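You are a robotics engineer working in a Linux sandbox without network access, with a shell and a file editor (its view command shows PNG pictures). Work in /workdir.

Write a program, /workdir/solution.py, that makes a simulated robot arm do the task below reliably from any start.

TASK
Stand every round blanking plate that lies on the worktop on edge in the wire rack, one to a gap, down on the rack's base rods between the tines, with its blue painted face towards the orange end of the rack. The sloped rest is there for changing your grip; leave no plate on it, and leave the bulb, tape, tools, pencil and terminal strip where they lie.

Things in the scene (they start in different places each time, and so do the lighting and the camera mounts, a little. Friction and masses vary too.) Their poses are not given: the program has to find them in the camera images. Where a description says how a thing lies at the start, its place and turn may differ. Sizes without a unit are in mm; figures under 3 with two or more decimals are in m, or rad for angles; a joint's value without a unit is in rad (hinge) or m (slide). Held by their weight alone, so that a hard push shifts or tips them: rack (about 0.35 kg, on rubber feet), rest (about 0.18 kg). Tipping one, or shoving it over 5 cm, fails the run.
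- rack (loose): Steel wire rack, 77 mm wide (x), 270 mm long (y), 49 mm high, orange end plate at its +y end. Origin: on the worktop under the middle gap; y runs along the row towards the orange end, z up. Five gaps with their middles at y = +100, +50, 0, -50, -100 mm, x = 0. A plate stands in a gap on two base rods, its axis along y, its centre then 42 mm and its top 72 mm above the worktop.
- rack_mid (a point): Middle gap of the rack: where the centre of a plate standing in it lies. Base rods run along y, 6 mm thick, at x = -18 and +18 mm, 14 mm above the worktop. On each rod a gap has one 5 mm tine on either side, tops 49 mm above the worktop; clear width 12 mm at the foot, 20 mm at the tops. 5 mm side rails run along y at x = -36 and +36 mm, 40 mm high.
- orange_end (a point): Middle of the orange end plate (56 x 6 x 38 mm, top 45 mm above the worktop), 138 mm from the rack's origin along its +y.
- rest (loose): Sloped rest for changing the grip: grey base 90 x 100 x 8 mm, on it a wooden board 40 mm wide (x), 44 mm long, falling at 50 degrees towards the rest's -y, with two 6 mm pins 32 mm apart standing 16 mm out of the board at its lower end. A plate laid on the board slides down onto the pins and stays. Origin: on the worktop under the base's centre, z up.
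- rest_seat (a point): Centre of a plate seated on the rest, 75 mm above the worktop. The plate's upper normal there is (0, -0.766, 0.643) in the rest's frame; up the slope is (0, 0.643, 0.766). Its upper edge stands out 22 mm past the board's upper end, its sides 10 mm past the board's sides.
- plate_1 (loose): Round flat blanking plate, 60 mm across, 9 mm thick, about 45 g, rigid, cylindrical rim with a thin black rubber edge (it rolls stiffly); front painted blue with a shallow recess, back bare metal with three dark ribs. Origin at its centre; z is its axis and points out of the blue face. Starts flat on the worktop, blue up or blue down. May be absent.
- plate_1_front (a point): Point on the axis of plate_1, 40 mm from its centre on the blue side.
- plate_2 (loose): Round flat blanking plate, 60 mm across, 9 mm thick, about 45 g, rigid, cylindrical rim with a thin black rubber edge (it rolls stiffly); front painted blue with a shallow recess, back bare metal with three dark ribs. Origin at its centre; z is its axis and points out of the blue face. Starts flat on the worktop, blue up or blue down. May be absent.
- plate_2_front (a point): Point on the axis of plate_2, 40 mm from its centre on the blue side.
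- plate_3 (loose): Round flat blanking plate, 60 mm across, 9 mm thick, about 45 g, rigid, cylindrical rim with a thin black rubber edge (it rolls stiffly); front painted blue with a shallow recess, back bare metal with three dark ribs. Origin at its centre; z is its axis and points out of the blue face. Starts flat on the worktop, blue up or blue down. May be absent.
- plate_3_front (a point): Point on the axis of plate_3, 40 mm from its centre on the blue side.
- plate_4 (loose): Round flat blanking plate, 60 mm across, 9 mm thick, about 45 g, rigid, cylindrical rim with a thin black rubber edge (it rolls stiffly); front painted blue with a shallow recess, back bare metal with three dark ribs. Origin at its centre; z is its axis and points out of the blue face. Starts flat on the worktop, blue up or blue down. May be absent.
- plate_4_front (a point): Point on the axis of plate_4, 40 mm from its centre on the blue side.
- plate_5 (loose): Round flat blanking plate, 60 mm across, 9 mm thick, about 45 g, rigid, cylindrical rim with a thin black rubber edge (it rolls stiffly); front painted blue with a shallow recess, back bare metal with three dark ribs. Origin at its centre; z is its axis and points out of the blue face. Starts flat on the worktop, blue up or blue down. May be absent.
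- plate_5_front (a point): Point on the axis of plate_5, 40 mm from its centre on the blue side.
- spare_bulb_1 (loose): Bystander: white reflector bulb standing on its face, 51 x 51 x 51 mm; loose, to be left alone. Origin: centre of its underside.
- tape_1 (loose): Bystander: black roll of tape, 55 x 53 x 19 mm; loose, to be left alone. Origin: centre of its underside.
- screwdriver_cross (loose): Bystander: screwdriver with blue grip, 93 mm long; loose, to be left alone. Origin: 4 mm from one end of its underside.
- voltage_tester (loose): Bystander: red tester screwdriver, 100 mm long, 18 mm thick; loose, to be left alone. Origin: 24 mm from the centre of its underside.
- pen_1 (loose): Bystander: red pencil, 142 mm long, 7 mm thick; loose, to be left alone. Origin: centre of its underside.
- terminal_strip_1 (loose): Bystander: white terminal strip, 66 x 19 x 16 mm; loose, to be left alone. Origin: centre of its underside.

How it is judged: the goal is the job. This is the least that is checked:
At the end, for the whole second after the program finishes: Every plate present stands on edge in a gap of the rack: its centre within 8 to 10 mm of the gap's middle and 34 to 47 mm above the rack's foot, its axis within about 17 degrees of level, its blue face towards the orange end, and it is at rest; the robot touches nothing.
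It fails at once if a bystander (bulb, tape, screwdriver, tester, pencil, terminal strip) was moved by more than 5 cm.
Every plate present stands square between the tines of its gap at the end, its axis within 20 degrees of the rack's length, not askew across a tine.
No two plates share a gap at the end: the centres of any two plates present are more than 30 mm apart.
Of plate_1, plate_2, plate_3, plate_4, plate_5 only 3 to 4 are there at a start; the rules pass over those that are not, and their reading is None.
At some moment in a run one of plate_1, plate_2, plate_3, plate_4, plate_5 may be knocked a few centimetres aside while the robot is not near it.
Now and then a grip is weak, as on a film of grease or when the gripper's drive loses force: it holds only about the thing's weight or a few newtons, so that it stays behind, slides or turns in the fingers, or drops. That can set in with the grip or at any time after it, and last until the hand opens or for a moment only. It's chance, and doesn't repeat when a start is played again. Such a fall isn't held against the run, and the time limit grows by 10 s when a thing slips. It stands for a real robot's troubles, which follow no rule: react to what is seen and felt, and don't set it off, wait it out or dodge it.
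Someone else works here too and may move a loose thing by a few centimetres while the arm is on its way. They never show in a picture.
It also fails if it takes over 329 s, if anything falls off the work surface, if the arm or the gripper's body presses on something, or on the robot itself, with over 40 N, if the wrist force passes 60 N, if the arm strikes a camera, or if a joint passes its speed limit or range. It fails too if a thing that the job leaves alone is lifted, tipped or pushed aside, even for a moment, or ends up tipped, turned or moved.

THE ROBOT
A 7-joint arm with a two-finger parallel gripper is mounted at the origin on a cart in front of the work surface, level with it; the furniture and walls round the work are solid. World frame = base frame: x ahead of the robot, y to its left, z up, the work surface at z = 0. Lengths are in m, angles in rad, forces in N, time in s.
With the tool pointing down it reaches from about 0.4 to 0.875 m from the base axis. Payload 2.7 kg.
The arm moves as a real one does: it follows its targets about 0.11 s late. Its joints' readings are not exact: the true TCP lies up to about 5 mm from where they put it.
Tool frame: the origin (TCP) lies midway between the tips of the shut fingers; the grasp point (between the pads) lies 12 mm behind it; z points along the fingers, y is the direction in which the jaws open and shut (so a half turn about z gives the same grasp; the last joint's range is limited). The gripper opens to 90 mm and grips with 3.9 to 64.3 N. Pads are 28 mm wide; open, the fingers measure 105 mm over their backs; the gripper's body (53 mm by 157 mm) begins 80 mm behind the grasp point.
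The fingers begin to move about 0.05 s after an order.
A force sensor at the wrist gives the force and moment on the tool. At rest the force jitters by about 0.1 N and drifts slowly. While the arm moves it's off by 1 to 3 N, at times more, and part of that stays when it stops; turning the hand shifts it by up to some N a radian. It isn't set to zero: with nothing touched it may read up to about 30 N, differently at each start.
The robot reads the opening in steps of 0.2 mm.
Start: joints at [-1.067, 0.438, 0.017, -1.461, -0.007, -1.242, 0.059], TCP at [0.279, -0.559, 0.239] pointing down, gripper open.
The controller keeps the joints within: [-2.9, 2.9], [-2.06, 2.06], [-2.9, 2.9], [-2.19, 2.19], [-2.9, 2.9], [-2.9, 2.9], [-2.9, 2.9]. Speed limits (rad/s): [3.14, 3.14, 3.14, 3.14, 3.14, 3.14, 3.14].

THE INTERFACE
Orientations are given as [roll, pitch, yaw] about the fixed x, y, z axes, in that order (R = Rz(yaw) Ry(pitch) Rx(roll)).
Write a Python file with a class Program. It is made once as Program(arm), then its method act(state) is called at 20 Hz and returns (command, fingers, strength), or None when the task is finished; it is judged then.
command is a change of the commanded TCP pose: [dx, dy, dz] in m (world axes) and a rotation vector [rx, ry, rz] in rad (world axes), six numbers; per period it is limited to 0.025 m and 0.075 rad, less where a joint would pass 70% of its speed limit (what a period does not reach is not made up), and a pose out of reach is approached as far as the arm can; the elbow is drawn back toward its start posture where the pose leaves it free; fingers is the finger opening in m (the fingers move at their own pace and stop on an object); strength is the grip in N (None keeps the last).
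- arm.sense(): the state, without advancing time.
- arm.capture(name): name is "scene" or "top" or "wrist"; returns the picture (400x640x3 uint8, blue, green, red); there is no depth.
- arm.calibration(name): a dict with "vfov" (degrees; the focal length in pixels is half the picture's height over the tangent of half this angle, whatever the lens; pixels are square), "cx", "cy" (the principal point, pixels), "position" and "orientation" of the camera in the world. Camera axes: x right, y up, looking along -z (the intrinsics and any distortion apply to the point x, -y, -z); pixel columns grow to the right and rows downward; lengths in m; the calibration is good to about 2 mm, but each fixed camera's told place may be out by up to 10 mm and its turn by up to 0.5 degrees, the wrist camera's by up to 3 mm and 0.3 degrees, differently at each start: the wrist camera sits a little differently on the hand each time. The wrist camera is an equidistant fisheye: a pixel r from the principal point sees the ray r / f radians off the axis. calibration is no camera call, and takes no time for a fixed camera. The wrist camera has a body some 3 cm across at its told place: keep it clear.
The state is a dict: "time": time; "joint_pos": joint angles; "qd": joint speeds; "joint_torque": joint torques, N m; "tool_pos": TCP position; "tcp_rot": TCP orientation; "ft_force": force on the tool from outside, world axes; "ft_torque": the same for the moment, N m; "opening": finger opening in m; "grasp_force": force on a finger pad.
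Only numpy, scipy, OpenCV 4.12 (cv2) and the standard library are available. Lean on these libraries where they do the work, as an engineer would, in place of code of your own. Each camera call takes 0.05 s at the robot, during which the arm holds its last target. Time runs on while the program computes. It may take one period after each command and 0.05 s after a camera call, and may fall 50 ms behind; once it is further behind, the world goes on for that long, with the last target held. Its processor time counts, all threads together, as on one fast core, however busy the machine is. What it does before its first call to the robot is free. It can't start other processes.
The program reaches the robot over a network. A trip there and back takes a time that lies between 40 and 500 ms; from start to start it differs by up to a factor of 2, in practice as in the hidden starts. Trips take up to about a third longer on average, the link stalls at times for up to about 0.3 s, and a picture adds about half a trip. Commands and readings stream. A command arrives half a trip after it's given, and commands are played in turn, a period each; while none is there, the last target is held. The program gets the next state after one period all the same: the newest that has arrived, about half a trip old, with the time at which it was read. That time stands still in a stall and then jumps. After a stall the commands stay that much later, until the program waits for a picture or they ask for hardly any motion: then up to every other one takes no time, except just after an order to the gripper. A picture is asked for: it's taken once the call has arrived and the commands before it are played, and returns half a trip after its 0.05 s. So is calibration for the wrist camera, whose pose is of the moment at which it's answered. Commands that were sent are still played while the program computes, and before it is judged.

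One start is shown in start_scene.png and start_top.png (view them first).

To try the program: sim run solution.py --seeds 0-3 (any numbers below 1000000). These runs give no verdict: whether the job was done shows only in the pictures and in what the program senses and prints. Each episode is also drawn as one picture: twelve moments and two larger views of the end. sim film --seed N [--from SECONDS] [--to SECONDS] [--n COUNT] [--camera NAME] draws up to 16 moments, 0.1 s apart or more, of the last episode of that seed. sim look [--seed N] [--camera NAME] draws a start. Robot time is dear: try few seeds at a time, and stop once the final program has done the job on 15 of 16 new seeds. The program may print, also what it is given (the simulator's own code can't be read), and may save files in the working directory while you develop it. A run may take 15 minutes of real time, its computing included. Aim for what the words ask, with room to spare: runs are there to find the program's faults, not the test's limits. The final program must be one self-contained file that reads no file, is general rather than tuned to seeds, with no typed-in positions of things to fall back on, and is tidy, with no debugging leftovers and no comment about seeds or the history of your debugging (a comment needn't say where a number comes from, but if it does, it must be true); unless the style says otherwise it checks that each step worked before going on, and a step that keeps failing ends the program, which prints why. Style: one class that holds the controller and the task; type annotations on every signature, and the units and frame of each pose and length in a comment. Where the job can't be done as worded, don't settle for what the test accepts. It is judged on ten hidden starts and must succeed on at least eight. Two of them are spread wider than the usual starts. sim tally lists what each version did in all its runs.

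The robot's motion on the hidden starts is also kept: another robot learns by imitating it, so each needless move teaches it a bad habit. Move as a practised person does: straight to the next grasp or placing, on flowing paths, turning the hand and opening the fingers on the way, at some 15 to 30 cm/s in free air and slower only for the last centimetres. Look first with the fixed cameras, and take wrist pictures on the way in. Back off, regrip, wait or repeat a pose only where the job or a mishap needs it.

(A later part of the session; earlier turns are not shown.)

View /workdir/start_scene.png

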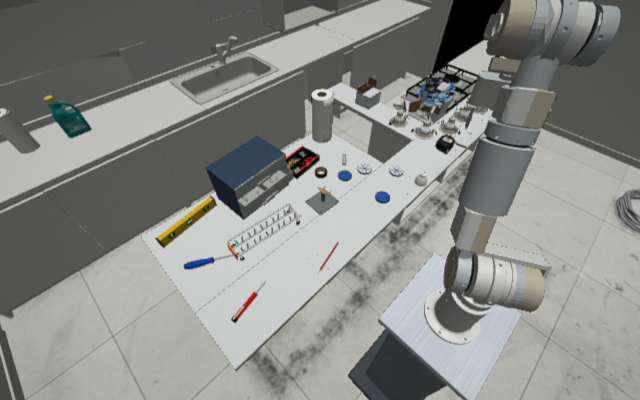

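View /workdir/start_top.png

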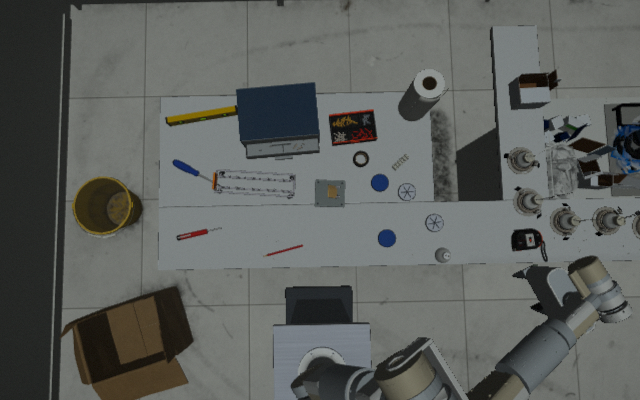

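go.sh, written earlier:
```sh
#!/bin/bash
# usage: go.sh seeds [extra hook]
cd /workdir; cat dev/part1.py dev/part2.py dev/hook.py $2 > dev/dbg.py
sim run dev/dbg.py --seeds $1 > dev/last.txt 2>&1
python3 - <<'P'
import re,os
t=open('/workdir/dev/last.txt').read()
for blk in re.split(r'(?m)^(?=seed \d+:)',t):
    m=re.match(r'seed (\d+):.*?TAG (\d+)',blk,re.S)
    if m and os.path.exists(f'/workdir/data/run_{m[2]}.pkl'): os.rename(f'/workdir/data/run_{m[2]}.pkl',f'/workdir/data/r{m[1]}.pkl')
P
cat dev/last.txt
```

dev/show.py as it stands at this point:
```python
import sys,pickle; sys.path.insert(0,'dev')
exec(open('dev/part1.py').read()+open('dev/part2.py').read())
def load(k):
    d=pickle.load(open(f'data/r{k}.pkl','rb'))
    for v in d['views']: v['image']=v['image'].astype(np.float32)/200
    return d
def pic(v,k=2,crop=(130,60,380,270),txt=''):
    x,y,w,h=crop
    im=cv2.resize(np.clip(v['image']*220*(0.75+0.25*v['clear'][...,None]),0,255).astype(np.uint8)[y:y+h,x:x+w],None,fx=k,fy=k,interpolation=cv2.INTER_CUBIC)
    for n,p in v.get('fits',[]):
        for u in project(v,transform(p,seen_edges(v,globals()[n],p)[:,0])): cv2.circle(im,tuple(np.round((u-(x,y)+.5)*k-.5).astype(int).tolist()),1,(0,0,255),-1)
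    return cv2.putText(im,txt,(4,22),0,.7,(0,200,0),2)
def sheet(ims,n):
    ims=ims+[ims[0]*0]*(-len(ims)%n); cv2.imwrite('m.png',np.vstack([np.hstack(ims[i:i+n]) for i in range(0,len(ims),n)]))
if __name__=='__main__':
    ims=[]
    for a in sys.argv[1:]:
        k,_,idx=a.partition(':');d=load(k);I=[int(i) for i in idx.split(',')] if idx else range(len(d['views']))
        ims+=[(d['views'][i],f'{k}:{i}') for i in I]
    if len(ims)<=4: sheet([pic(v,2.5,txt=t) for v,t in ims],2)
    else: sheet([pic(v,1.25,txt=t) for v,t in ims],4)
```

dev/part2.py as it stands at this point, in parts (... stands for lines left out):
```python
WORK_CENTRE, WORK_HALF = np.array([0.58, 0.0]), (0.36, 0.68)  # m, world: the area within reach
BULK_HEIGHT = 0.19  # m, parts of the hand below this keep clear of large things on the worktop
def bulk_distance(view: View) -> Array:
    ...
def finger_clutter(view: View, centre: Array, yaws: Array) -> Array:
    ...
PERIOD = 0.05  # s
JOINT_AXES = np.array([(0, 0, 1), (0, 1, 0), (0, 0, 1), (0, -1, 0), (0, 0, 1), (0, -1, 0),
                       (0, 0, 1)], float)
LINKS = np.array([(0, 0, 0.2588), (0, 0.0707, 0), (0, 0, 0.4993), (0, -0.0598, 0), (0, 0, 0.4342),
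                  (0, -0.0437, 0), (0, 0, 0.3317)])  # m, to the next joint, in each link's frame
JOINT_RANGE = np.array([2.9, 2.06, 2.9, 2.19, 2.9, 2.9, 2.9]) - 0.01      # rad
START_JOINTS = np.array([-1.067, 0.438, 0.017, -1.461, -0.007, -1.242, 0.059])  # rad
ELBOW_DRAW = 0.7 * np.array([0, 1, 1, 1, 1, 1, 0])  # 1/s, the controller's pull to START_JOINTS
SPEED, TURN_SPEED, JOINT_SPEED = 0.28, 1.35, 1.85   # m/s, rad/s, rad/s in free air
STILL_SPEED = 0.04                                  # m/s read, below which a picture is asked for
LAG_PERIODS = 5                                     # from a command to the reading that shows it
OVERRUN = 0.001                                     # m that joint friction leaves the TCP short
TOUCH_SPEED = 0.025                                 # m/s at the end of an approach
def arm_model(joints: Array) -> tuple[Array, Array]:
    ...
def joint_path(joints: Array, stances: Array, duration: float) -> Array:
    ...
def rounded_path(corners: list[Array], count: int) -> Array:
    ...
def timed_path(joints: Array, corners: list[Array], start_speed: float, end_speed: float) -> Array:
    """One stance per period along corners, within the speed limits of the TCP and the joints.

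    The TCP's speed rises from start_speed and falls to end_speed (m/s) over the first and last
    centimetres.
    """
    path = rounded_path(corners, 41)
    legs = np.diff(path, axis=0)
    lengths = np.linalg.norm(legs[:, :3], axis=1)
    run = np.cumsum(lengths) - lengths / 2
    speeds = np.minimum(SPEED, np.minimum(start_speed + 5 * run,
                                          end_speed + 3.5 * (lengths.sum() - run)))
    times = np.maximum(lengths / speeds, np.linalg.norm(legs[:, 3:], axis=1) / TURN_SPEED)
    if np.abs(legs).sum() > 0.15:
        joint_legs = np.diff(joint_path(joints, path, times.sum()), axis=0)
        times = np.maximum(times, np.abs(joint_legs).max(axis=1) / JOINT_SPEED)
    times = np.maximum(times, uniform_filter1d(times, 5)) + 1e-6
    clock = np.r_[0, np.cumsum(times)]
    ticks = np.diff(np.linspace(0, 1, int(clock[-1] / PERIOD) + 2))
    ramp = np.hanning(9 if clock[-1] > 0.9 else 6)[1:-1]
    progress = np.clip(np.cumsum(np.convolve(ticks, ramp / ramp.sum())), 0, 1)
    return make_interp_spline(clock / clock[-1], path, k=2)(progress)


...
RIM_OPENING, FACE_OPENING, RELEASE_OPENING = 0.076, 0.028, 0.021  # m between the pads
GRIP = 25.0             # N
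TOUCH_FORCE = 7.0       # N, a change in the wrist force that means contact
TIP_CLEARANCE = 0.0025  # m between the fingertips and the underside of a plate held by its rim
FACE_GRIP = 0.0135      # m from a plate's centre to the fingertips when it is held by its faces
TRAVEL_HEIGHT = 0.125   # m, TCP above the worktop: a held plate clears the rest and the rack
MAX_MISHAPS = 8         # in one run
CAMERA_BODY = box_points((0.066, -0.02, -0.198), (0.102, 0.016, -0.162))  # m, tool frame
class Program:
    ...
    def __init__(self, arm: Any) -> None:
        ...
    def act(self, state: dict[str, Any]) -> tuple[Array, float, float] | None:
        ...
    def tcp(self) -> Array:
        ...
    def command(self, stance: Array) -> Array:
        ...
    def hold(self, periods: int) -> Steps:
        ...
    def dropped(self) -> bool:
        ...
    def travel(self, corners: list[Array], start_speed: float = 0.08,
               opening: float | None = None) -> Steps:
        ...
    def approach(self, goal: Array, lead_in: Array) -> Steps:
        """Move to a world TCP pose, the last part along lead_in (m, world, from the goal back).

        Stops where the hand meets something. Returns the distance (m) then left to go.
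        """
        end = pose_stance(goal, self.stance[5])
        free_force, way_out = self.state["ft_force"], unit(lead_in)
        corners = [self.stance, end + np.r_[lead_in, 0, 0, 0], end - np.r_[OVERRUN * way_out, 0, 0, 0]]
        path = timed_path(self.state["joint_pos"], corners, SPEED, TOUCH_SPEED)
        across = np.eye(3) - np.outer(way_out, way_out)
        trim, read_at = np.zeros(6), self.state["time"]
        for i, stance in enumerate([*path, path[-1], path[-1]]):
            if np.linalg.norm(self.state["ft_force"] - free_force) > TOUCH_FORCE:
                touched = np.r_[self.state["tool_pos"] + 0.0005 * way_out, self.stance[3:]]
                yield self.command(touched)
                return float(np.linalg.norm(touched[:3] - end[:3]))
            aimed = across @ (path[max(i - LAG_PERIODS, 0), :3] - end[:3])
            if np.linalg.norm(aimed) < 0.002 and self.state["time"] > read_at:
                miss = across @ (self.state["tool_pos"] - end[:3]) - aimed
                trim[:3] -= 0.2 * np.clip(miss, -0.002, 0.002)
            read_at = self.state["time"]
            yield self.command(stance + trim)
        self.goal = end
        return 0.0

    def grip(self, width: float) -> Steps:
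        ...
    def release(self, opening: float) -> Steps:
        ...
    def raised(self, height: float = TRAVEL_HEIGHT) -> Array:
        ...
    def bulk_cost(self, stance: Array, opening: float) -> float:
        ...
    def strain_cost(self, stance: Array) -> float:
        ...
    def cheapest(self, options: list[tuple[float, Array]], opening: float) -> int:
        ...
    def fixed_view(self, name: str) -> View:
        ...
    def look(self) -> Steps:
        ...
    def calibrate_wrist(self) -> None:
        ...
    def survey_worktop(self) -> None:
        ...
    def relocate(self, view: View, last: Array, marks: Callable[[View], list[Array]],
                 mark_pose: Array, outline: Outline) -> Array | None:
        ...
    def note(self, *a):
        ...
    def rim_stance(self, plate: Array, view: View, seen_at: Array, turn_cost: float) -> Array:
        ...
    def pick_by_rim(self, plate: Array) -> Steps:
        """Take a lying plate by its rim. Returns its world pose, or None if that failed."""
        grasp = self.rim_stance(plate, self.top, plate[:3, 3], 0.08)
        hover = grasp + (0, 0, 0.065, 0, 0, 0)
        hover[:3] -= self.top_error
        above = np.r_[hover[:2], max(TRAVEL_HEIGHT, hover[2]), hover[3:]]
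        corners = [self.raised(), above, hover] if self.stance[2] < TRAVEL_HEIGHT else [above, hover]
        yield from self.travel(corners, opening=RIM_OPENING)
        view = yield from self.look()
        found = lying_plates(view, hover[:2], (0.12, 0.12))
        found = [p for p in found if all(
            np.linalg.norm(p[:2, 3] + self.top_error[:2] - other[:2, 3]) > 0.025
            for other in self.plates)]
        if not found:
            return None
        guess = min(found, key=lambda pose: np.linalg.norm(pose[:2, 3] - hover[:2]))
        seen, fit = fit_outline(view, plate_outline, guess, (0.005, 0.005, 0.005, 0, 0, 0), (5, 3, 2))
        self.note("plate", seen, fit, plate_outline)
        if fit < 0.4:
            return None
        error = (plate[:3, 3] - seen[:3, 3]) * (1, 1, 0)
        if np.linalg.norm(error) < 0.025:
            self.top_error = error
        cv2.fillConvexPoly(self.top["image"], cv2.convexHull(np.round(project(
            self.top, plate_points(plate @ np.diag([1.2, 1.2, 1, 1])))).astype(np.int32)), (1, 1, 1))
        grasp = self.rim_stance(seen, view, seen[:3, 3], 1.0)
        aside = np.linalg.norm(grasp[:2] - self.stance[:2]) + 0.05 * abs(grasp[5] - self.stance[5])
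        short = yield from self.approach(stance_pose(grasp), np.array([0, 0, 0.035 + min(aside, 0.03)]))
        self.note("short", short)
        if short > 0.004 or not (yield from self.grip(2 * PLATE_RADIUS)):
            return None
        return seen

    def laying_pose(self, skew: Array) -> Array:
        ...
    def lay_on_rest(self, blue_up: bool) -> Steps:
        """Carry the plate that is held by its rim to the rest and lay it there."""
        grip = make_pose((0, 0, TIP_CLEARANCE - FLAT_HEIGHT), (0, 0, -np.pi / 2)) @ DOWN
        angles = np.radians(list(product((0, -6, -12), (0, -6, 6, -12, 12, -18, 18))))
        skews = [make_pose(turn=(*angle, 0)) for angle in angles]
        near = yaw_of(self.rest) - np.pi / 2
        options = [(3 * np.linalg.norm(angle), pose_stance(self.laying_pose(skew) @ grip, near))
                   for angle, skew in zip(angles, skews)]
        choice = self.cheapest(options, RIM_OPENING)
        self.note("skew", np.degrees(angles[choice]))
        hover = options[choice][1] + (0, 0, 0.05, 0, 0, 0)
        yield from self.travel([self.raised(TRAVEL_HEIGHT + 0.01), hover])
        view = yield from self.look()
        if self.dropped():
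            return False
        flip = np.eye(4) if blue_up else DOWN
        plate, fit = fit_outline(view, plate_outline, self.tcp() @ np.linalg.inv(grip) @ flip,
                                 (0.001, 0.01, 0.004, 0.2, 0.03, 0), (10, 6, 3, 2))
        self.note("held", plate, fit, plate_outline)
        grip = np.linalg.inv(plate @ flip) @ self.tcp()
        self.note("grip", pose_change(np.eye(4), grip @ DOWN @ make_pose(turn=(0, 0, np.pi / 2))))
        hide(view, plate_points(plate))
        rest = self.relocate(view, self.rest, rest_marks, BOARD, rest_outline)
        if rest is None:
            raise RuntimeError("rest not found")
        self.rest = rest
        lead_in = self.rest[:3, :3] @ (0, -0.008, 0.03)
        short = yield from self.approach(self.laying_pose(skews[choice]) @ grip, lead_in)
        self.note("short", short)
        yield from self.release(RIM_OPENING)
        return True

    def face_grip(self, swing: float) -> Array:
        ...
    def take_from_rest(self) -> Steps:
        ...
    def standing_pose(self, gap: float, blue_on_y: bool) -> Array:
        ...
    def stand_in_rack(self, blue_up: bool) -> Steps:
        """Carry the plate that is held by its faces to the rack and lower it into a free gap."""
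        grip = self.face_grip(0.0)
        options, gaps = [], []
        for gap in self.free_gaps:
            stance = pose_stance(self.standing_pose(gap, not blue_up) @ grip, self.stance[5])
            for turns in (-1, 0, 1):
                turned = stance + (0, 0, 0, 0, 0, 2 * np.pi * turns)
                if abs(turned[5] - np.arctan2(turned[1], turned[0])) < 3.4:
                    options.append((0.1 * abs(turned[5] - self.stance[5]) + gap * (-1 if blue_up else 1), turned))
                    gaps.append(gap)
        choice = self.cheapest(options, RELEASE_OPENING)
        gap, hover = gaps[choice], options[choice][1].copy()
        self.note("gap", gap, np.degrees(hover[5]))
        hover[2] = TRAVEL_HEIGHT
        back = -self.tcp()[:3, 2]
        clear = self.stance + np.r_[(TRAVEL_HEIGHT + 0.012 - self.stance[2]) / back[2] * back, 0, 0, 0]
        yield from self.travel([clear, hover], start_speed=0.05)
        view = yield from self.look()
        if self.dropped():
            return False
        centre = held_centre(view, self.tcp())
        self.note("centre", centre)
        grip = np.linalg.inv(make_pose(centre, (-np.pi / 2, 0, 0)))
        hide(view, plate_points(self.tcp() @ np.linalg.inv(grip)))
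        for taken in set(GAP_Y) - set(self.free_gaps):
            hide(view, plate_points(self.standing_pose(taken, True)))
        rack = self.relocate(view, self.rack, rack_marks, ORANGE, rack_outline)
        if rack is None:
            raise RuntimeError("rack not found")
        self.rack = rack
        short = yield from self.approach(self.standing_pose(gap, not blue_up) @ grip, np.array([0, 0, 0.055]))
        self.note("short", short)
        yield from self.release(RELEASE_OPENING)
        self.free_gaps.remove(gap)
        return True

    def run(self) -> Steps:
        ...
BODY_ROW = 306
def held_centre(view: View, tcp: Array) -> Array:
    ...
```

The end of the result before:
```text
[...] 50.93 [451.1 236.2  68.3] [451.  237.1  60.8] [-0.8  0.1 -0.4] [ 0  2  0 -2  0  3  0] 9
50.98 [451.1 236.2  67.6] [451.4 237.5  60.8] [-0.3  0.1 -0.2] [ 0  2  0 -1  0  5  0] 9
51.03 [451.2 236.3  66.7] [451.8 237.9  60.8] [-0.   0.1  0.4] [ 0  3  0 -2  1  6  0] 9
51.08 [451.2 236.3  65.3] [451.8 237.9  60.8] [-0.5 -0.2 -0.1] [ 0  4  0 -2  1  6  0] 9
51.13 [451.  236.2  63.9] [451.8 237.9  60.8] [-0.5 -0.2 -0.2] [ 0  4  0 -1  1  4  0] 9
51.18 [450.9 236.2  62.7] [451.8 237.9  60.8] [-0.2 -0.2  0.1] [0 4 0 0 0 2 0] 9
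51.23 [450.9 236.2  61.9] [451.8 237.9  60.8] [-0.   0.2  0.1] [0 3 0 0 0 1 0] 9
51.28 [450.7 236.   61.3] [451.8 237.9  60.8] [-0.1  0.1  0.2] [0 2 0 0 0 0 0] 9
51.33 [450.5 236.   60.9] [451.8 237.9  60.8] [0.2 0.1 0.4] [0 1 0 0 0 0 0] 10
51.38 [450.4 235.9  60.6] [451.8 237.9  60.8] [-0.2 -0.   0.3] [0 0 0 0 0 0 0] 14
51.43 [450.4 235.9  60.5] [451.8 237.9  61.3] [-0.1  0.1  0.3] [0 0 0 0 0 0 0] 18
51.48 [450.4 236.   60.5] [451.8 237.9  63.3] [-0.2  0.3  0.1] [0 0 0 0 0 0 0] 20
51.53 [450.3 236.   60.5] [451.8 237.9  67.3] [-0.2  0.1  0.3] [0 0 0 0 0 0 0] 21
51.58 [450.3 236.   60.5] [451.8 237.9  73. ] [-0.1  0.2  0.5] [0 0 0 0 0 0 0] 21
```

```bash
cd /workdir; python3 - <<'E'
s=open('dev/part2.py').read()
s=s.replace("corners, SPEED, TOUCH_SPEED)","corners, 0.07, TOUCH_SPEED)").replace("np.hanning(9 if clock[-1] > 0.9 else 6)","np.hanning(9)")
s=s.replace('''if np.linalg.norm(aimed) < 0.002 and self.state["time"] > read_at:''','''if (np.linalg.norm(aimed) < 0.002 and self.state["time"] > read_at
                    and np.linalg.norm(self.state["tool_pos"] - end[:3]) < 0.02):''').replace("trim[:3] -= 0.2 *","trim[:3] -= 0.15 *")
a=s.index("        back = -self.tcp()[:3, 2]\n        clear");b=s.index("        view = yield",a)
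s=s[:a]+"        yield from self.travel([self.raised(TRAVEL_HEIGHT + 0.025), hover], start_speed=0.05)\n"+s[b:]
a=s.index("        flip = np.eye(4)");b=s.index("        rest = self.relocate")
s=s[:a]+'''        plate = self.tcp() @ np.linalg.inv(grip)
        seen, fit = fit_outline(view, held_outline, plate, (0.0005, 0.01, 0, 0.2, 0, 0), (10, 6, 3, 2))
        self.note("held", seen, fit, held_outline)
        slip = pose_change(plate, seen)
        self.note("grip", pose_change(np.eye(4), np.linalg.inv(plate) @ seen))
        if np.linalg.norm(slip[:3]) > 0.003 or np.linalg.norm(slip[3:]) > 0.12:
            grip = np.linalg.inv(seen) @ self.tcp()
        hide(view, plate_points(seen))
'''+s[b:]
s+='''

def held_outline(eye: Array) -> Array:
    """Silhouette of a plate against a background that may be darker than it is."""
    edges = plate_outline(eye)
    edges[:, 3] = ANY_COLOUR
    return edges
'''
open('dev/part2.py','w').write(s)
E
dev/go.sh 1,11,17,25 dev/touch.py
```

```text
seed 1: ran (74.21 s, 0.86 s of it while the program computed)
  peaks (forces smoothed over 0.04 s; joint_speed as a share of its limit): {'wrist_N': 11.56, 'joint_speed': 0.49}; upsets: ['plate_4 knocked at 56.0 s']
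  printed:
    TAG 81326
    3.23 look#0 q=[ -69   55   18 -173  -13  -87  -40] w=76.0 qd=0.06 [-0.4 -0.7  1.7]
          plate [ 501.5 -367.3    4.7] yaw 0.0 fit 1.00
          arrived t=4.63 w=76.0 gf=0.0 err [-1.8  1.3 -0.2] dF [ 0.1 -0.2  0.3] q4 -1.71
          TOUCH clearance 2.7 table -0.1 blue True
          closed t=5.58 w=59.1 gf=25.0 err [-1.3  1.1 -0.4] dF [-0.4 -0.1  0.1] q4 -1.7
          skew [0. 0.]
    8.40 look#1 q=[ -41   51   10 -192   71 -131   64] w=59.5 qd=0.03 [ 0.8 -0.   2. ]
          held [424.5  59.8 129. ] yaw 12.1 fit 1.00
          grip [-0.3 -1.5 -0.  20.7  0.   0. ]
          relocate [430.6  50.7  -1.8] yaw 10.7 fit 0.84
          opened t=9.87 w=72.7 gf=0.0 err [-1.4  0.9 -0. ] dF [-0.3 -0.1  0.3] q4 -1.93
          swing -5.0
    12.28 look#2 q=[  56   45   14 -203  -64 -123   95] w=28.1 qd=0.12 [ 0.2 -0.4  1.7]
          seated [432.1  46.   76.4] yaw 10.2 fit 0.60
          seatoff [  0.6   1.2   3.5  28.6 -11.4   0. ]
          closed t=13.73 w=9.0 gf=24.9 err [-1.7 -1.8 -0.9] dF [0.3 0.6 0.2] q4 -2.07
          gap 0.1 191.99999999999946
    17.15 look#3 q=[  24   52   43 -164  -24 -104 -260] w=9.0 qd=0.12 [ 0.1 -1.   3.2]
          centre [-1.2  0.  18.3]
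          relocate [592.1 188.5  -0.2] yaw 13.0 fit 0.81
          opened t=18.55 w=17.0 gf=0.0 err [-0.9 -0.9 -0.4] dF [-0.6 -0.4  1. ] q4 -1.67
    22.72 look#4 q=[  35   49  -58 -200   38  -76   37] w=76.0 qd=0.04 [1.7 0.5 2.5]
          plate [437.9 -76.8   4.9] yaw 0.0 fit 1.00
          arrived t=24.12 w=76.0 gf=0.0 err [ 0.3  0.2 -0. ] dF [ 0.3  0.2 -0.3] q4 -2.04
          TOUCH clearance 2.9 table -0.0 blue True
          closed t=25.32 w=59.3 gf=25.2 err [ 0.2  0.3 -2.9] dF [2.4 2.3 8.2] q4 -2.04
          skew [0. 0.]
    27.28 look#5 q=[ -21   58  -20 -185   81 -141   54] w=59.3 qd=0.12 [1.9 0.1 0.6]
          held [432.8  48.4 127.5] yaw 10.7 fit 0.80
          grip [-0.2  0.7  0.  78.2 -0.  -0. ]
          relocate [431.8  48.7  -2.2] yaw 10.5 fit 0.72
          opened t=28.62 w=72.0 gf=0.0 err [-0.7  0.2 -1.9] dF [ 0.1 -0.1  0.6] q4 -1.89
          swing 0.0
    31.05 look#6 q=[  67   42    4 -209  -68 -113   98] w=28.1 qd=0.10 [0.3 0.8 1.8]
          seated [431.3  44.4  74.8] yaw 10.3 fit 0.65
          seatoff [-1.2  0.9  2.2 12.5 -4.  -0. ]
          closed t=32.50 w=9.0 gf=25.0 err [-1.  -1.4 -0.7] dF [0.6 0.5 0.7] q4 -2.13
          gap 0.05 192.95462186738735
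    35.92 look#7 q=[  14   50   43 -167  -24 -103 -273] w=9.0 qd=0.02 [-0.4 -1.2  2.7]
          centre [-1.4  0.  16. ]
          relocate [591.  190.    0.5] yaw 13.1 fit 0.71
          opened t=37.32 w=16.4 gf=0.0 err [ 0.3 -1.2 -0.1] dF [0.3 0.1 0.1] q4 -1.72
    41.88 look#8 q=[ -11   82  -29 -129   24 -106   39] w=76.0 qd=0.08 [-0.4 -0.3 -1.4]
          plate [ 680.1 -224.2    5. ] yaw 0.0 fit 1.00
          arrived t=43.27 w=76.0 gf=2.5 err [-1.   0.2 -3.2] dF [-1.6  1.2  5.5] q4 -1.35
          TOUCH clearance 3.2 table -0.2 blue False
          closed t=43.88 w=59.1 gf=25.0 err [-0.4  0.1 -0.3] dF [-0.1  0.2 -0.4] q4 -1.36
          skew [0. 0.]
    46.28 look#9 q=[ -43   52   10 -190   70 -131   65] w=59.1 qd=0.02 [ 1.4 -1.6  3. ]
          held [433.5  43.7 128.4] yaw 10.6 fit 0.91
          grip [ -0.3  -0.8   0.  -33.7   0.    0. ]
          relocate [430.   49.6  -1.4] yaw 10.3 fit 0.81
          opened t=47.63 w=72.0 gf=0.0 err [0.9 0.5 0.2] dF [-0.4 -0.1  0.5] q4 -1.93
          swing -5.0
    50.05 look#10 q=[  56   45   15 -203  -64 -123   95] w=28.1 qd=0.13 [ 0.3 -0.3  1.6]
          seated [430.9  44.7  75.7] yaw 10.1 fit 0.60
          seatoff [-0.   0.4  2.9 -1.1 -3.3 -0. ]
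          closed t=51.51 w=9.0 gf=24.9 err [-1.7 -1.8 -0.9] dF [0.3 0.  0. ] q4 -2.07
          gap -0.1 13.083834664850736
    53.27 look#11 q=[  14   51   10 -163   -6 -100    2] w=9.0 qd=0.02 [-0.7 -0.7  2.4]
          centre [-1.2  0.  18.3]
          relocate [590.1 189.2   0.4] yaw 13.3 fit 0.84
          opened t=54.67 w=17.0 gf=0.0 err [-0.5 -0.2 -0.1] dF [ 0.2 -0.   0.4] q4 -1.67
    57.04 look#12 q=[ -25   60  -20 -167   15  -88   48] w=76.0 qd=0.06 [0.9 0.1 1.5]
          plate [ 537.3 -261.     5.2] yaw 0.0 fit 1.00
          arrived t=58.44 w=76.0 gf=0.0 err [-0.3  0.1 -1.1] dF [-0.2  0.3  0.1] q4 -1.72
          TOUCH clearance 3.4 table -0.3 blue True
          closed t=59.49 w=58.9 gf=25.0 err [ 0.5 -0.3  0.5] dF [ 0.   0.2 -0.4] q4 -1.73
          skew [0. 0.]
    61.82 look#13 q=[ -46   52   13 -191   70 -130   66] w=58.9 qd=0.02 [ 0.5 -1.2  1.7]
          held [430.7  46.  129.2] yaw 10.3 fit 1.00
          grip [-0.3  1.   0.  -1.5 -0.   0. ]
          relocate [429.8  49.3  -2. ] yaw 10.1 fit 0.77
          opened t=63.17 w=72.5 gf=0.0 err [0.6 0.4 0.2] dF [-0.2  0.  -0.1] q4 -1.93
          swing -5.0
    65.59 look#14 q=[  55   45   15 -203  -64 -123   96] w=28.1 qd=0.11 [ 0.3 -0.6  1.7]
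          seated [430.6  44.9  75.8] yaw 10.4 fit 0.68
          seatoff [ -0.1   1.2   2.9 -13.9   7.4  -0. ]
          closed t=67.04 w=9.0 gf=25.0 err [-1.7 -1.9 -0.8] dF [-0.2 -0.   0.2] q4 -2.07
          gap 0.0 193.26326531556018
    70.47 look#15 q=[   3   49   46 -170  -25 -102 -279] w=9.0 qd=0.03 [-0.3 -1.1  2.6]
          centre [-1.2  0.  18.3]
          relocate [590.9 189.9  -0.7] yaw 13.1 fit 0.70
          opened t=71.87 w=17.0 gf=0.0 err [ 0.1 -0.2  0.1] dF [ 0.2 -0.4  0.5] q4 -1.75
    72.84 look#16 q=[   3   49   47 -170  -25 -102 -279] w=21.1 qd=0.01 [-0.4 -0.9 -0.3]
seed 11: ran (59.44 s, 0.59 s of it while the program computed)
  peaks (forces smoothed over 0.04 s; joint_speed as a share of its limit): {'wrist_N': 9.23, 'joint_speed': 0.58}; upsets: ['plate_5 knocked at 25.6 s']
  printed:
    TAG 55554
    3.06 look#0 q=[ -31   36  -17 -207    9  -71  214] w=76.0 qd=0.01 [ 1.7 -1.1  2.8]
          plate [ 396.  -226.9    3.8] yaw 0.0 fit 1.00
          arrived t=4.46 w=76.0 gf=0.0 err [0.2 0.1 0.1] dF [-0.4 -0.1  0.1] q4 -2.08
          TOUCH clearance 1.9 table -0.1 blue True
          closed t=5.46 w=59.3 gf=25.3 err [ 0.1  0.1 -1.9] dF [ 2.3 -2.9  3.5] q4 -2.09
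          skew [0. 6.]
    7.28 look#1 q=[ -82   43   15 -204  101 -102   90] w=59.3 qd=0.02 [ 0.9 -1.9  3.4]
          held [495.5 -97.7 133.8] yaw -39.4 fit 0.89
          grip [-0.2  1.   0.  74.2 -0.  -0. ]
          relocate [509.6 -94.   -2.3] yaw -47.2 fit 0.81
          opened t=8.68 w=72.7 gf=0.0 err [ 0.2 -0.5  0.1] dF [-0.3 -0.3  0.3] q4 -2.07
          swing 0.0
    11.15 look#2 q=[   8   73   11 -149  -42 -155  116] w=28.1 qd=0.09 [-0.   0.2  1.9]
          seated [ 505.6 -100.2   74.6] yaw -48.1 fit 0.60
          seatoff [  1.8  -1.3   4.4  38.6 -20.4   0. ]
          closed t=12.60 w=9.0 gf=25.0 err [-1.7 -0.2 -0.9] dF [ 0.9 -0.4  1.1] q4 -1.58
          gap 0.1 164.99999999999955
    16.47 look#3 q=[  11   59   50 -154  -31 -110 -219] w=9.0 qd=0.13 [-0.5 -1.3  1.8]
          centre [-1.9  0.  14.4]
          relocate [614.9 164.3  -0.7] yaw -13.5 fit 0.75
          opened t=17.92 w=17.2 gf=0.0 err [-3.5 -1.4 -1.9] dF [ 0.2 -0.4  0.5] q4 -1.53
    22.64 look#4 q=[   9   79  -39 -140   32 -102  144] w=76.0 qd=0.10 [-0.6 -0.3 -2. ]
          plate [ 665.2 -130.     5.1] yaw 0.0 fit 1.00
          arrived t=24.03 w=76.0 gf=3.3 err [-1.1 -0.  -3.1] dF [-2.   1.4  7.1] q4 -1.46
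          TOUCH clearance 3.2 table -0.0 blue True
          closed t=24.64 w=59.1 gf=25.0 err [-0.5  0.  -0.3] dF [-0.8  0.4 -0.5] q4 -1.47
          skew [0. 6.]
    26.51 look#5 q=[ -74   44    7 -204  108 -101   89] w=59.1 qd=0.03 [ 1.  -1.8  3.3]
          held [507.2 -98.5 130.8] yaw -42.5 fit 0.83
          grip [-0.3  0.3  0.  18.1 -0.  -0. ]
          relocate [508.7 -94.5  -2.3] yaw -47.2 fit 0.78
          opened t=27.86 w=72.5 gf=0.0 err [ 0.3 -0.2  0.1] dF [-0.5 -0.1 -0.1] q4 -2.06
          swing 0.0
    30.38 look#6 q=[  12   74    6 -148  -40 -154  113] w=28.1 qd=0.07 [ 0.2 -0.4  1.7]
          seated [505.8 -98.9  75. ] yaw -47.3 fit 0.68
          seatoff [ 1.3  0.4  3.1 19.4 -1.6  0. ]
          closed t=31.82 w=9.0 gf=25.0 err [-1.2  0.1 -0.8] dF [1.  0.6 0.9] q4 -1.57
          gap 0.05 166.47699856130353
    35.64 look#7 q=[   3   57   50 -158  -30 -108 -229] w=9.0 qd=0.13 [-1.  -1.3 -0.1]
          centre [-1.6  0.  15.3]
          relocate [613.2 163.3  -1.1] yaw -13.5 fit 0.69
          opened t=37.04 w=17.0 gf=0.0 err [-2.4 -0.6 -1.4] dF [ 0.4 -0.1 -0.3] q4 -1.61
    41.79 look#8 q=[ -10   66  -45 -167   34  -90   95] w=76.0 qd=0.10 [-0.2 -0.3 -0.8]
          plate [ 571.1 -246.5    5.4] yaw 0.0 fit 0.98
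          arrived t=43.34 w=76.0 gf=2.3 err [-1.9  0.6 -3.4] dF [-1.   0.9  4.8] q4 -1.62
          TOUCH clearance 3.6 table -0.2 blue True
          closed t=44.69 w=58.9 gf=25.0 err [-0.2  0.2  0.8] dF [0.  0.1 0.3] q4 -1.64
          skew [0. 6.]
    46.60 look#9 q=[ -74   44    7 -204  108 -101   89] w=58.9 qd=0.03 [ 0.7 -1.8  3.5]
          held [505.2 -99.7 129.8] yaw -42.5 fit 0.93
          grip [ -0.3  -1.2   0.  -44.5   0.    0. ]
          relocate [508.3 -94.6  -2.3] yaw -46.8 fit 0.83
          opened t=47.96 w=72.3 gf=0.0 err [ 0.  -0.2 -0. ] dF [ 0.  -0.1  0.5] q4 -2.05
          swing 0.0
    50.48 look#10 q=[  12   73    6 -149  -40 -154  113] w=28.1 qd=0.08 [ 0.2 -0.4  1.8]
          seated [505.5 -97.6  74.2] yaw -45.9 fit 0.59
          seatoff [ 0.3  0.4  1.8 13.  20.5  0. ]
          closed t=51.92 w=9.0 gf=25.0 err [-1.2 -0.1 -0.8] dF [-0.1  0.2  0.6] q4 -1.57
          gap 0.0 166.49437288530677
    55.69 look#11 q=[  -4   52   50 -166  -28 -104 -236] w=9.0 qd=0.14 [ 0.3 -0.8  1.2]
          centre [-2.   0.  15.8]
          relocate [613.3 163.5  -0.7] yaw -13.3 fit 0.72
          opened t=57.09 w=17.2 gf=0.0 err [-1.9 -0.4 -1.3] dF [-0.3  0.4  1.5] q4 -1.68
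    58.06 look#12 q=[  16   53   22 -161  -13 -102 -249] w=21.1 qd=0.06 [-0.1 -0.5 -0. ]
seed 17: ran (68.03 s, 0.56 s of it while the program computed)
  peaks (forces smoothed over 0.04 s; joint_speed as a share of its limit): {'wrist_N': 18.74, 'joint_speed': 0.45}; upsets: ['plate_4 knocked at 50.7 s']
  printed:
    TAG 51861
    3.11 look#0 q=[ -49   43    4 -193   -3  -77   67] w=76.0 qd=0.04 [ 0.8 -0.6  2.3]
          plate [ 459.4 -271.8    3.1] yaw 0.0 fit 1.00
          arrived t=4.51 w=76.0 gf=0.0 err [-1.   1.6 -0. ] dF [-0.3 -1.1  0.3] q4 -1.93
          TOUCH clearance 1.2 table -0.1 blue False
          closed t=5.36 w=59.3 gf=25.0 err [-2.   2.2 -0.6] dF [-0.6 -1.1 -0.3] q4 -1.93
          skew [0. 0.]
    7.28 look#1 q=[ -79   55   10 -186   64 -137   61] w=59.3 qd=0.04 [ 1.2 -1.1  2.1]
          held [ 409.5 -119.2  130.1] yaw -4.0 fit 0.79
          grip [  -0.5   -0.3    0.  -165.2    0.    -0. ]
          relocate [ 418.9 -122.8   -2.4] yaw -8.5 fit 0.86
          opened t=8.73 w=72.0 gf=0.0 err [ 3.  -2.4  0.3] dF [0.4 0.3 0.3] q4 -1.83
          swing -5.0
    11.31 look#2 q=[  17   44   15 -206  -68 -120   93] w=28.1 qd=0.11 [ 0.6 -1.5  2.2]
          seated [ 421.3 -129.    74.6] yaw -8.5 fit 0.56
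          seatoff [ 3.2 -0.2  3.4 -1.  -0.2 -0. ]
          closed t=12.76 w=9.0 gf=25.0 err [-2.4 -1.1 -0.8] dF [-0.2  0.4  0.6] q4 -2.09
          gap -0.1 -6.000000000000502
    14.43 look#3 q=[   1   39    9 -182   -5  -93   23] w=9.0 qd=0.02 [-0.5 -0.9  2.4]
          centre [-0.3  0.  16.2]
          relocate [575.8 101.5  -0.8] yaw -3.7 fit 0.73
          opened t=16.03 w=18.1 gf=0.0 err [-1.2  1.3  0.1] dF [-0.1 -0.5  0.6] q4 -1.81
    18.38 look#4 q=[   5   59  -20 -170   14  -87  125] w=76.0 qd=0.05 [-0.1 -0.2 -0.2]
          plate [581.3 -88.9   3.4] yaw 0.0 fit 1.00
          arrived t=19.78 w=76.0 gf=0.0 err [-0.2  0.  -1. ] dF [-0.1  0.3 -0.1] q4 -1.75
          TOUCH clearance 1.5 table -0.2 blue True
          closed t=20.48 w=59.3 gf=26.2 err [ 0.7 -0.1 -1.6] dF [-0.5  0.8  8.6] q4 -1.75
          skew [0. 0.]
    22.30 look#5 q=[ -78   55    6 -186   68 -136   62] w=59.3 qd=0.05 [ 0.6 -1.1  2.4]
          held [ 418.9 -126.   129.1] yaw -8.3 fit 0.87
          grip [-0.3  1.2 -0.  45.2  0.  -0. ]
          relocate [ 421.5 -121.7   -2.7] yaw -8.1 fit 0.87
          opened t=23.65 w=72.0 gf=0.0 err [-0.2 -0.  -0.2] dF [ 0.3 -0.   0.2] q4 -1.88
          swing -5.0
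    26.07 look#6 q=[  19   44   12 -205  -68 -119   92] w=28.1 qd=0.12 [ 0.5 -0.5  1.8]
          seated [ 421.8 -128.3   76.4] yaw -8.1 fit 0.73
          seatoff [ 1.2  0.8  5.3 -3.3  0.5  0. ]
          closed t=27.52 w=9.0 gf=24.9 err [-2.2 -1.  -0.9] dF [0.5 1.  0.6] q4 -2.09
          gap 0.1 176.26945550146883
    30.99 look#7 q=[   7   48   44 -170  -23 -101 -249] w=9.0 qd=0.13 [-0.1 -0.9  3.1]
          centre [-1.9  0.  20.6]
          relocate [575.2 101.   -1.2] yaw -3.9 fit 0.77
          opened t=32.39 w=16.4 gf=0.0 err [-2.8 -1.  -1.7] dF [-0.1  0.1  0.9] q4 -1.73
    36.72 look#8 q=[   5   77  -38 -144   31 -100   72] w=76.0 qd=0.10 [-0.5 -0.3 -2. ]
          plate [ 650.  -148.8    3.6] yaw 0.0 fit 1.00
          arrived t=38.12 w=76.0 gf=8.6 err [-0.5 -0.1 -1.8] dF [-5.7  2.7 17.6] q4 -1.49
          TOUCH clearance 1.7 table -0.2 blue False
          closed t=38.72 w=59.3 gf=25.3 err [ 2.1  1.  -1.9] dF [2.6 2.4 8.8] q4 -1.5
          skew [0. 0.]
    40.93 look#9 q=[ -74   56    2 -184   70 -137   61] w=59.3 qd=0.06 [0.9 0.5 2.5]
          held [ 421.7 -123.9  128.2] yaw -8.0 fit 1.00
          grip [-0.3  0.2 -0.  -9.3 -0.   0. ]
          relocate [ 420.8 -122.5   -2.4] yaw -8.3 fit 0.84
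          opened t=42.28 w=72.0 gf=0.0 err [-0.   0.  -0.5] dF [ 0.1 -0.3  1. ] q4 -1.87
          swing -5.0
    44.71 look#10 q=[  20   44   11 -205  -67 -118   92] w=28.1 qd=0.12 [ 0.6 -0.3  1.9]
          seated [ 420.2 -130.3   73.8] yaw -8.4 fit 0.58
          seatoff [ 0.6 -2.2  4.4 -1.1 -2.6 -0. ]
          closed t=46.16 w=9.0 gf=25.0 err [-2.  -1.  -0.8] dF [1.  0.6 1. ] q4 -2.09
          gap -0.05 -3.907947896004413
    48.03 look#11 q=[   7   43   10 -175   -5  -95   26] w=9.0 qd=0.02 [-0.4 -0.5  2.1]
          centre [-0.3  0.  14.1]
          relocate [575.8 101.4  -1. ] yaw -3.7 fit 0.76
          opened t=49.43 w=16.4 gf=0.0 err [-0.8 -0.2 -0.2] dF [0.2 0.3 0.5] q4 -1.8
    51.45 look#12 q=[ -17   57  -18 -172   13  -86   70] w=76.0 qd=0.05 [1.  0.5 1.6]
          plate [ 543.6 -204.8    3.6] yaw 0.0 fit 1.00
          arrived t=52.85 w=76.0 gf=0.0 err [-0.1  0.1 -0.8] dF [-0.3 -0.1  0.4] q4 -1.77
          TOUCH clearance 1.9 table -0.2 blue True
          closed t=53.70 w=59.3 gf=25.3 err [-0.   0.2 -1.8] dF [0.3 0.3 0.9] q4 -1.77
          skew [0. 0.]
    55.58 look#13 q=[ -76   55    4 -185   69 -136   62] w=59.3 qd=0.04 [ 0.7 -1.1  2.4]
          held [ 420.8 -125.9  129. ] yaw -8.1 fit 0.96
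          grip [-0.4  1.   0.  51.1  0.  -0. ]
          relocate [ 420.5 -122.4   -2.7] yaw -8.4 fit 0.85
          opened t=56.92 w=72.0 gf=0.0 err [-0.1 -0.1 -0.4] dF [ 0.2 -0.5  0.4] q4 -1.88
          swing -5.0
    59.35 look#14 q=[  19   44   12 -205  -67 -119   92] w=28.1 qd=0.12 [ 0.5 -0.4  1.9]
          seated [ 419.8 -130.7   74. ] yaw -8.6 fit 0.62
          seatoff [ 0.6 -2.2  5.2 13.3 -4.9  0. ]
          closed t=60.80 w=9.0 gf=25.0 err [-2.1 -1.  -0.8] dF [0.9 0.8 0.1] q4 -2.1
          gap 0.05 176.28659682219856
    64.28 look#15 q=[   0   45   42 -175  -21  -99 -258] w=9.0 qd=0.12 [-0.1 -0.9  3. ]
          centre [-0.5  0.  15.5]
          relocate [575.  101.   -1.5] yaw -3.7 fit 0.70
          opened t=65.67 w=16.4 gf=0.0 err [-2.9 -0.8 -1.4] dF [-0.3 -0.2 -0.6] q4 -1.78
    66.65 look#16 q=[  16   47   20 -171  -11  -98 -267] w=21.1 qd=0.03 [-0.1 -0.4 -0.3]
seed 25: ran (76.78 s, 0.48 s of it while the program computed)
  peaks (forces smoothed over 0.04 s; joint_speed as a share of its limit): {'wrist_N': 20.11, 'joint_speed': 0.49}
  printed:
    TAG 20057
    2.83 look#0 q=[ -67   47    5 -186   -3  -80   33] w=76.0 qd=0.04 [ 0.7 -0.8  2.2]
          plate [ 424.5 -353.3    4.3] yaw 0.0 fit 1.00
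          arrived t=4.23 w=76.0 gf=0.0 err [0. 0. 0.] dF [-0.4  1.1  0.6] q4 -1.88
          TOUCH clearance 2.5 table -0.2 blue True
          closed t=5.38 w=59.3 gf=25.0 err [-1.5  0.9 -1.7] dF [ 0.1  0.9 -0.4] q4 -1.87
          skew [0. 0.]
    8.19 look#1 q=[ -37   62   25 -172   54 -142   70] w=59.3 qd=0.00 [ 0.3 -1.4  1.2]
          held [466.1  78.  128.6] yaw 27.9 fit 0.93
          grip [-0.1 -1.2 -0.  49.1  0.  -0. ]
          relocate [475.8  84.4  -1.6] yaw 23.2 fit 0.81
          opened t=9.70 w=73.7 gf=0.0 err [ 0.1 -2.1 -0.4] dF [-0.3 -0.2  0.4] q4 -1.74
          swing 0.0
    12.31 look#2 q=[  66   42    9 -210  -81 -108   91] w=28.1 qd=0.08 [-0.3 -3.4  2.3]
          seated [476.4  79.3  75.6] yaw 23.9 fit 0.60
          seatoff [ -1.4   0.5   2.8 -25.   17.8  -0. ]
          closed t=13.81 w=9.0 gf=24.9 err [-1.5 -1.7 -1. ] dF [0.4 0.4 0.4] q4 -2.12
          gap 0.1 176.9999999999995
    16.91 look#3 q=[  54   44   39 -176  -20  -98 -208] w=9.0 qd=0.12 [ 0.2 -0.8  2.7]
          centre [ 1.5  0.  15.1]
          relocate [429.4 316.2   0.1] yaw -3.6 fit 0.76
          opened t=18.41 w=18.7 gf=0.0 err [-2.8 -2.6 -1.6] dF [-0.6 -0.9  0.1] q4 -1.76
    23.77 look#4 q=[  27   82  -46 -138   39 -104  224] w=76.0 qd=0.12 [-0.4 -0.3 -1.6]
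          plate [683.9 -29.7   4.7] yaw 0.0 fit 1.00
          arrived t=25.17 w=76.0 gf=5.2 err [-0.9 -0.3 -2.8] dF [-3.3  1.1 10.7] q4 -1.43
          TOUCH clearance 2.8 table -0.2 blue False
          closed t=25.82 w=59.3 gf=25.0 err [-1.7  0.5 -2.3] dF [ 0.2 -0.7 -0.7] q4 -1.44
          skew [0. 0.]
    28.27 look#5 q=[ -47   61   35 -175   54 -135   77] w=59.3 qd=0.04 [ 1.5 -0.3  3. ]
          held [477.9  82.  130.6] yaw 23.3 fit 0.94
          grip [-0.2  1.3  0.  10.5 -0.  -0. ]
          relocate [475.   84.7  -2.3] yaw 23.2 fit 0.85
          opened t=29.67 w=74.1 gf=0.0 err [-0.7 -0.8 -0.6] dF [ 0.7 -0.9  0. ] q4 -1.76
          swing 0.0
    32.22 look#6 q=[  63   42   13 -210  -82 -109   92] w=28.1 qd=0.08 [ 0.4 -2.2  2.3]
          seated [476.2  78.5  74.6] yaw 23.6 fit 0.66
          seatoff [ -1.3  -0.6   3.6 -10.    9.9  -0. ]
          closed t=33.72 w=9.0 gf=25.0 err [-1.  -1.4 -0.9] dF [-0.7  0.6  0.3] q4 -2.13
          gap -0.1 -3.640171051913056
    35.41 look#7 q=[  54   29    0 -198    0  -87   61] w=9.0 qd=0.01 [-0.2 -1.3  1.2]
          centre [ 1.1  0.  15.6]
          relocate [429.2 317.7   1.8] yaw -3.5 fit 0.75
          opened t=36.96 w=17.7 gf=0.0 err [-1.1 -1.1 -0.3] dF [-0.1 -0.3  1.1] q4 -2.04
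    39.77 look#8 q=[ -11   49  -20 -188   14  -79   20] w=76.0 qd=0.03 [0.3 0.1 0.7]
          plate [ 489.5 -166.3    4.4] yaw 0.0 fit 1.00
          arrived t=41.17 w=76.0 gf=0.0 err [ 0.3  1.2 -0.5] dF [ 0.1  0.7 -0.4] q4 -1.93
          TOUCH clearance 2.5 table -0.2 blue True
          closed t=42.52 w=59.3 gf=25.5 err [ 1.2  0.9 -2.5] dF [0.2 3.3 9.9] q4 -1.94
          skew [0. 0.]
    44.62 look#9 q=[ -29   62   10 -171   63 -142   67] w=59.3 qd=0.04 [-0.5 -1.   1.6]
          held [475.1  81.8 128.7] yaw 23.2 fit 0.89
          grip [-0.1  1.4 -0.  68.6 -0.  -0. ]
          relocate [475.9  84.2  -1.4] yaw 23.2 fit 0.81
          opened t=46.02 w=74.1 gf=0.0 err [-1.1  0.   0.1] dF [0.5 0.1 0.5] q4 -1.73
          swing 0.0
    48.63 look#10 q=[  70   43    5 -209  -80 -106   89] w=28.1 qd=0.07 [ 0.3 -2.9  2.4]
          seated [476.1  78.3  73.7] yaw 23.4 fit 0.59
          seatoff [-2.1 -1.6  1.9 -4.7  5.9 -0. ]
          closed t=50.13 w=9.0 gf=25.0 err [-1.5 -1.7 -1. ] dF [0.2 0.  0.3] q4 -2.12
          gap 0.05 176.52141076235085
    53.29 look#11 q=[  49   40   35 -182  -16  -95 -217] w=9.0 qd=0.10 [ 0.2 -0.9  2.2]
          centre [ 1.   0.  14.8]
          relocate [428.8 316.2  -0.2] yaw -3.6 fit 0.73
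          opened t=54.74 w=18.7 gf=0.0 err [-2.7 -2.1 -1.4] dF [-0.3 -0.3  0.9] q4 -1.85
    58.74 look#12 q=[  -3   74  -37 -148   30  -98   10] w=76.0 qd=0.10 [-0.3 -0.1 -1.6]
          plate [ 622.7 -204.3    5.6] yaw 0.0 fit 1.00
          arrived t=60.14 w=76.0 gf=0.0 err [-1.3  0.2 -3.7] dF [ 0.9 -0.1  0.4] q4 -1.53
          TOUCH clearance 3.9 table -0.3 blue True
          closed t=61.59 w=58.7 gf=25.0 err [ 0.5 -0.2  0.8] dF [ 0.6 -0.3 -0.3] q4 -1.55
          skew [0. 0.]
    63.95 look#13 q=[ -30   62   12 -171   63 -142   68] w=58.7 qd=0.03 [ 0.2 -0.9  2.1]
          held [477.   80.7 129.2] yaw 23.2 fit 0.93
          grip [ -0.1   0.4   0.  -39.4  -0.    0. ]
          relocate [475.1  83.7  -1.5] yaw 23.1 fit 0.81
          opened t=65.35 w=73.9 gf=0.0 err [-0.1  0.  -0.2] dF [-0.2  0.2  0.7] q4 -1.73
          swing 0.0
    68.32 look#14 q=[  71   43    3 -209  -79 -106   89] w=28.1 qd=0.07 [ 0.  -1.6  1.7]
          seated [476.   82.3  74.6] yaw 23.2 fit 0.63
          seatoff [ 0.3  1.7 -0.3  0.9  3.6  0. ]
          closed t=69.82 w=9.0 gf=25.0 err [-1.3 -1.9 -0.7] dF [0.8 0.9 2. ] q4 -2.11
          gap 0.0 176.438860223622
    72.92 look#15 q=[  44   34   31 -190  -13  -92 -226] w=9.0 qd=0.09 [ 0.2 -0.8  2.2]
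          centre [-1.1  0.  17.6]
          relocate [428.7 316.2  -1.2] yaw -3.7 fit 0.72
          opened t=74.38 w=18.7 gf=0.0 err [-2.4 -1.9 -1.1] dF [0.6 0.2 0.3] q4 -1.93
    75.38 look#16 q=[  62   37   10 -186   -5  -91 -234] w=21.1 qd=0.03 [-0.  -0.6 -0.1]
seed 1 drawn, picture: /workdir/pics/film_40_1.png
seed 11 drawn, picture: /workdir/pics/film_40_11.png
seed 17 drawn, picture: /workdir/pics/film_40_17.png
seed 25 drawn, picture: /workdir/pics/film_40_25.png
4 run
```

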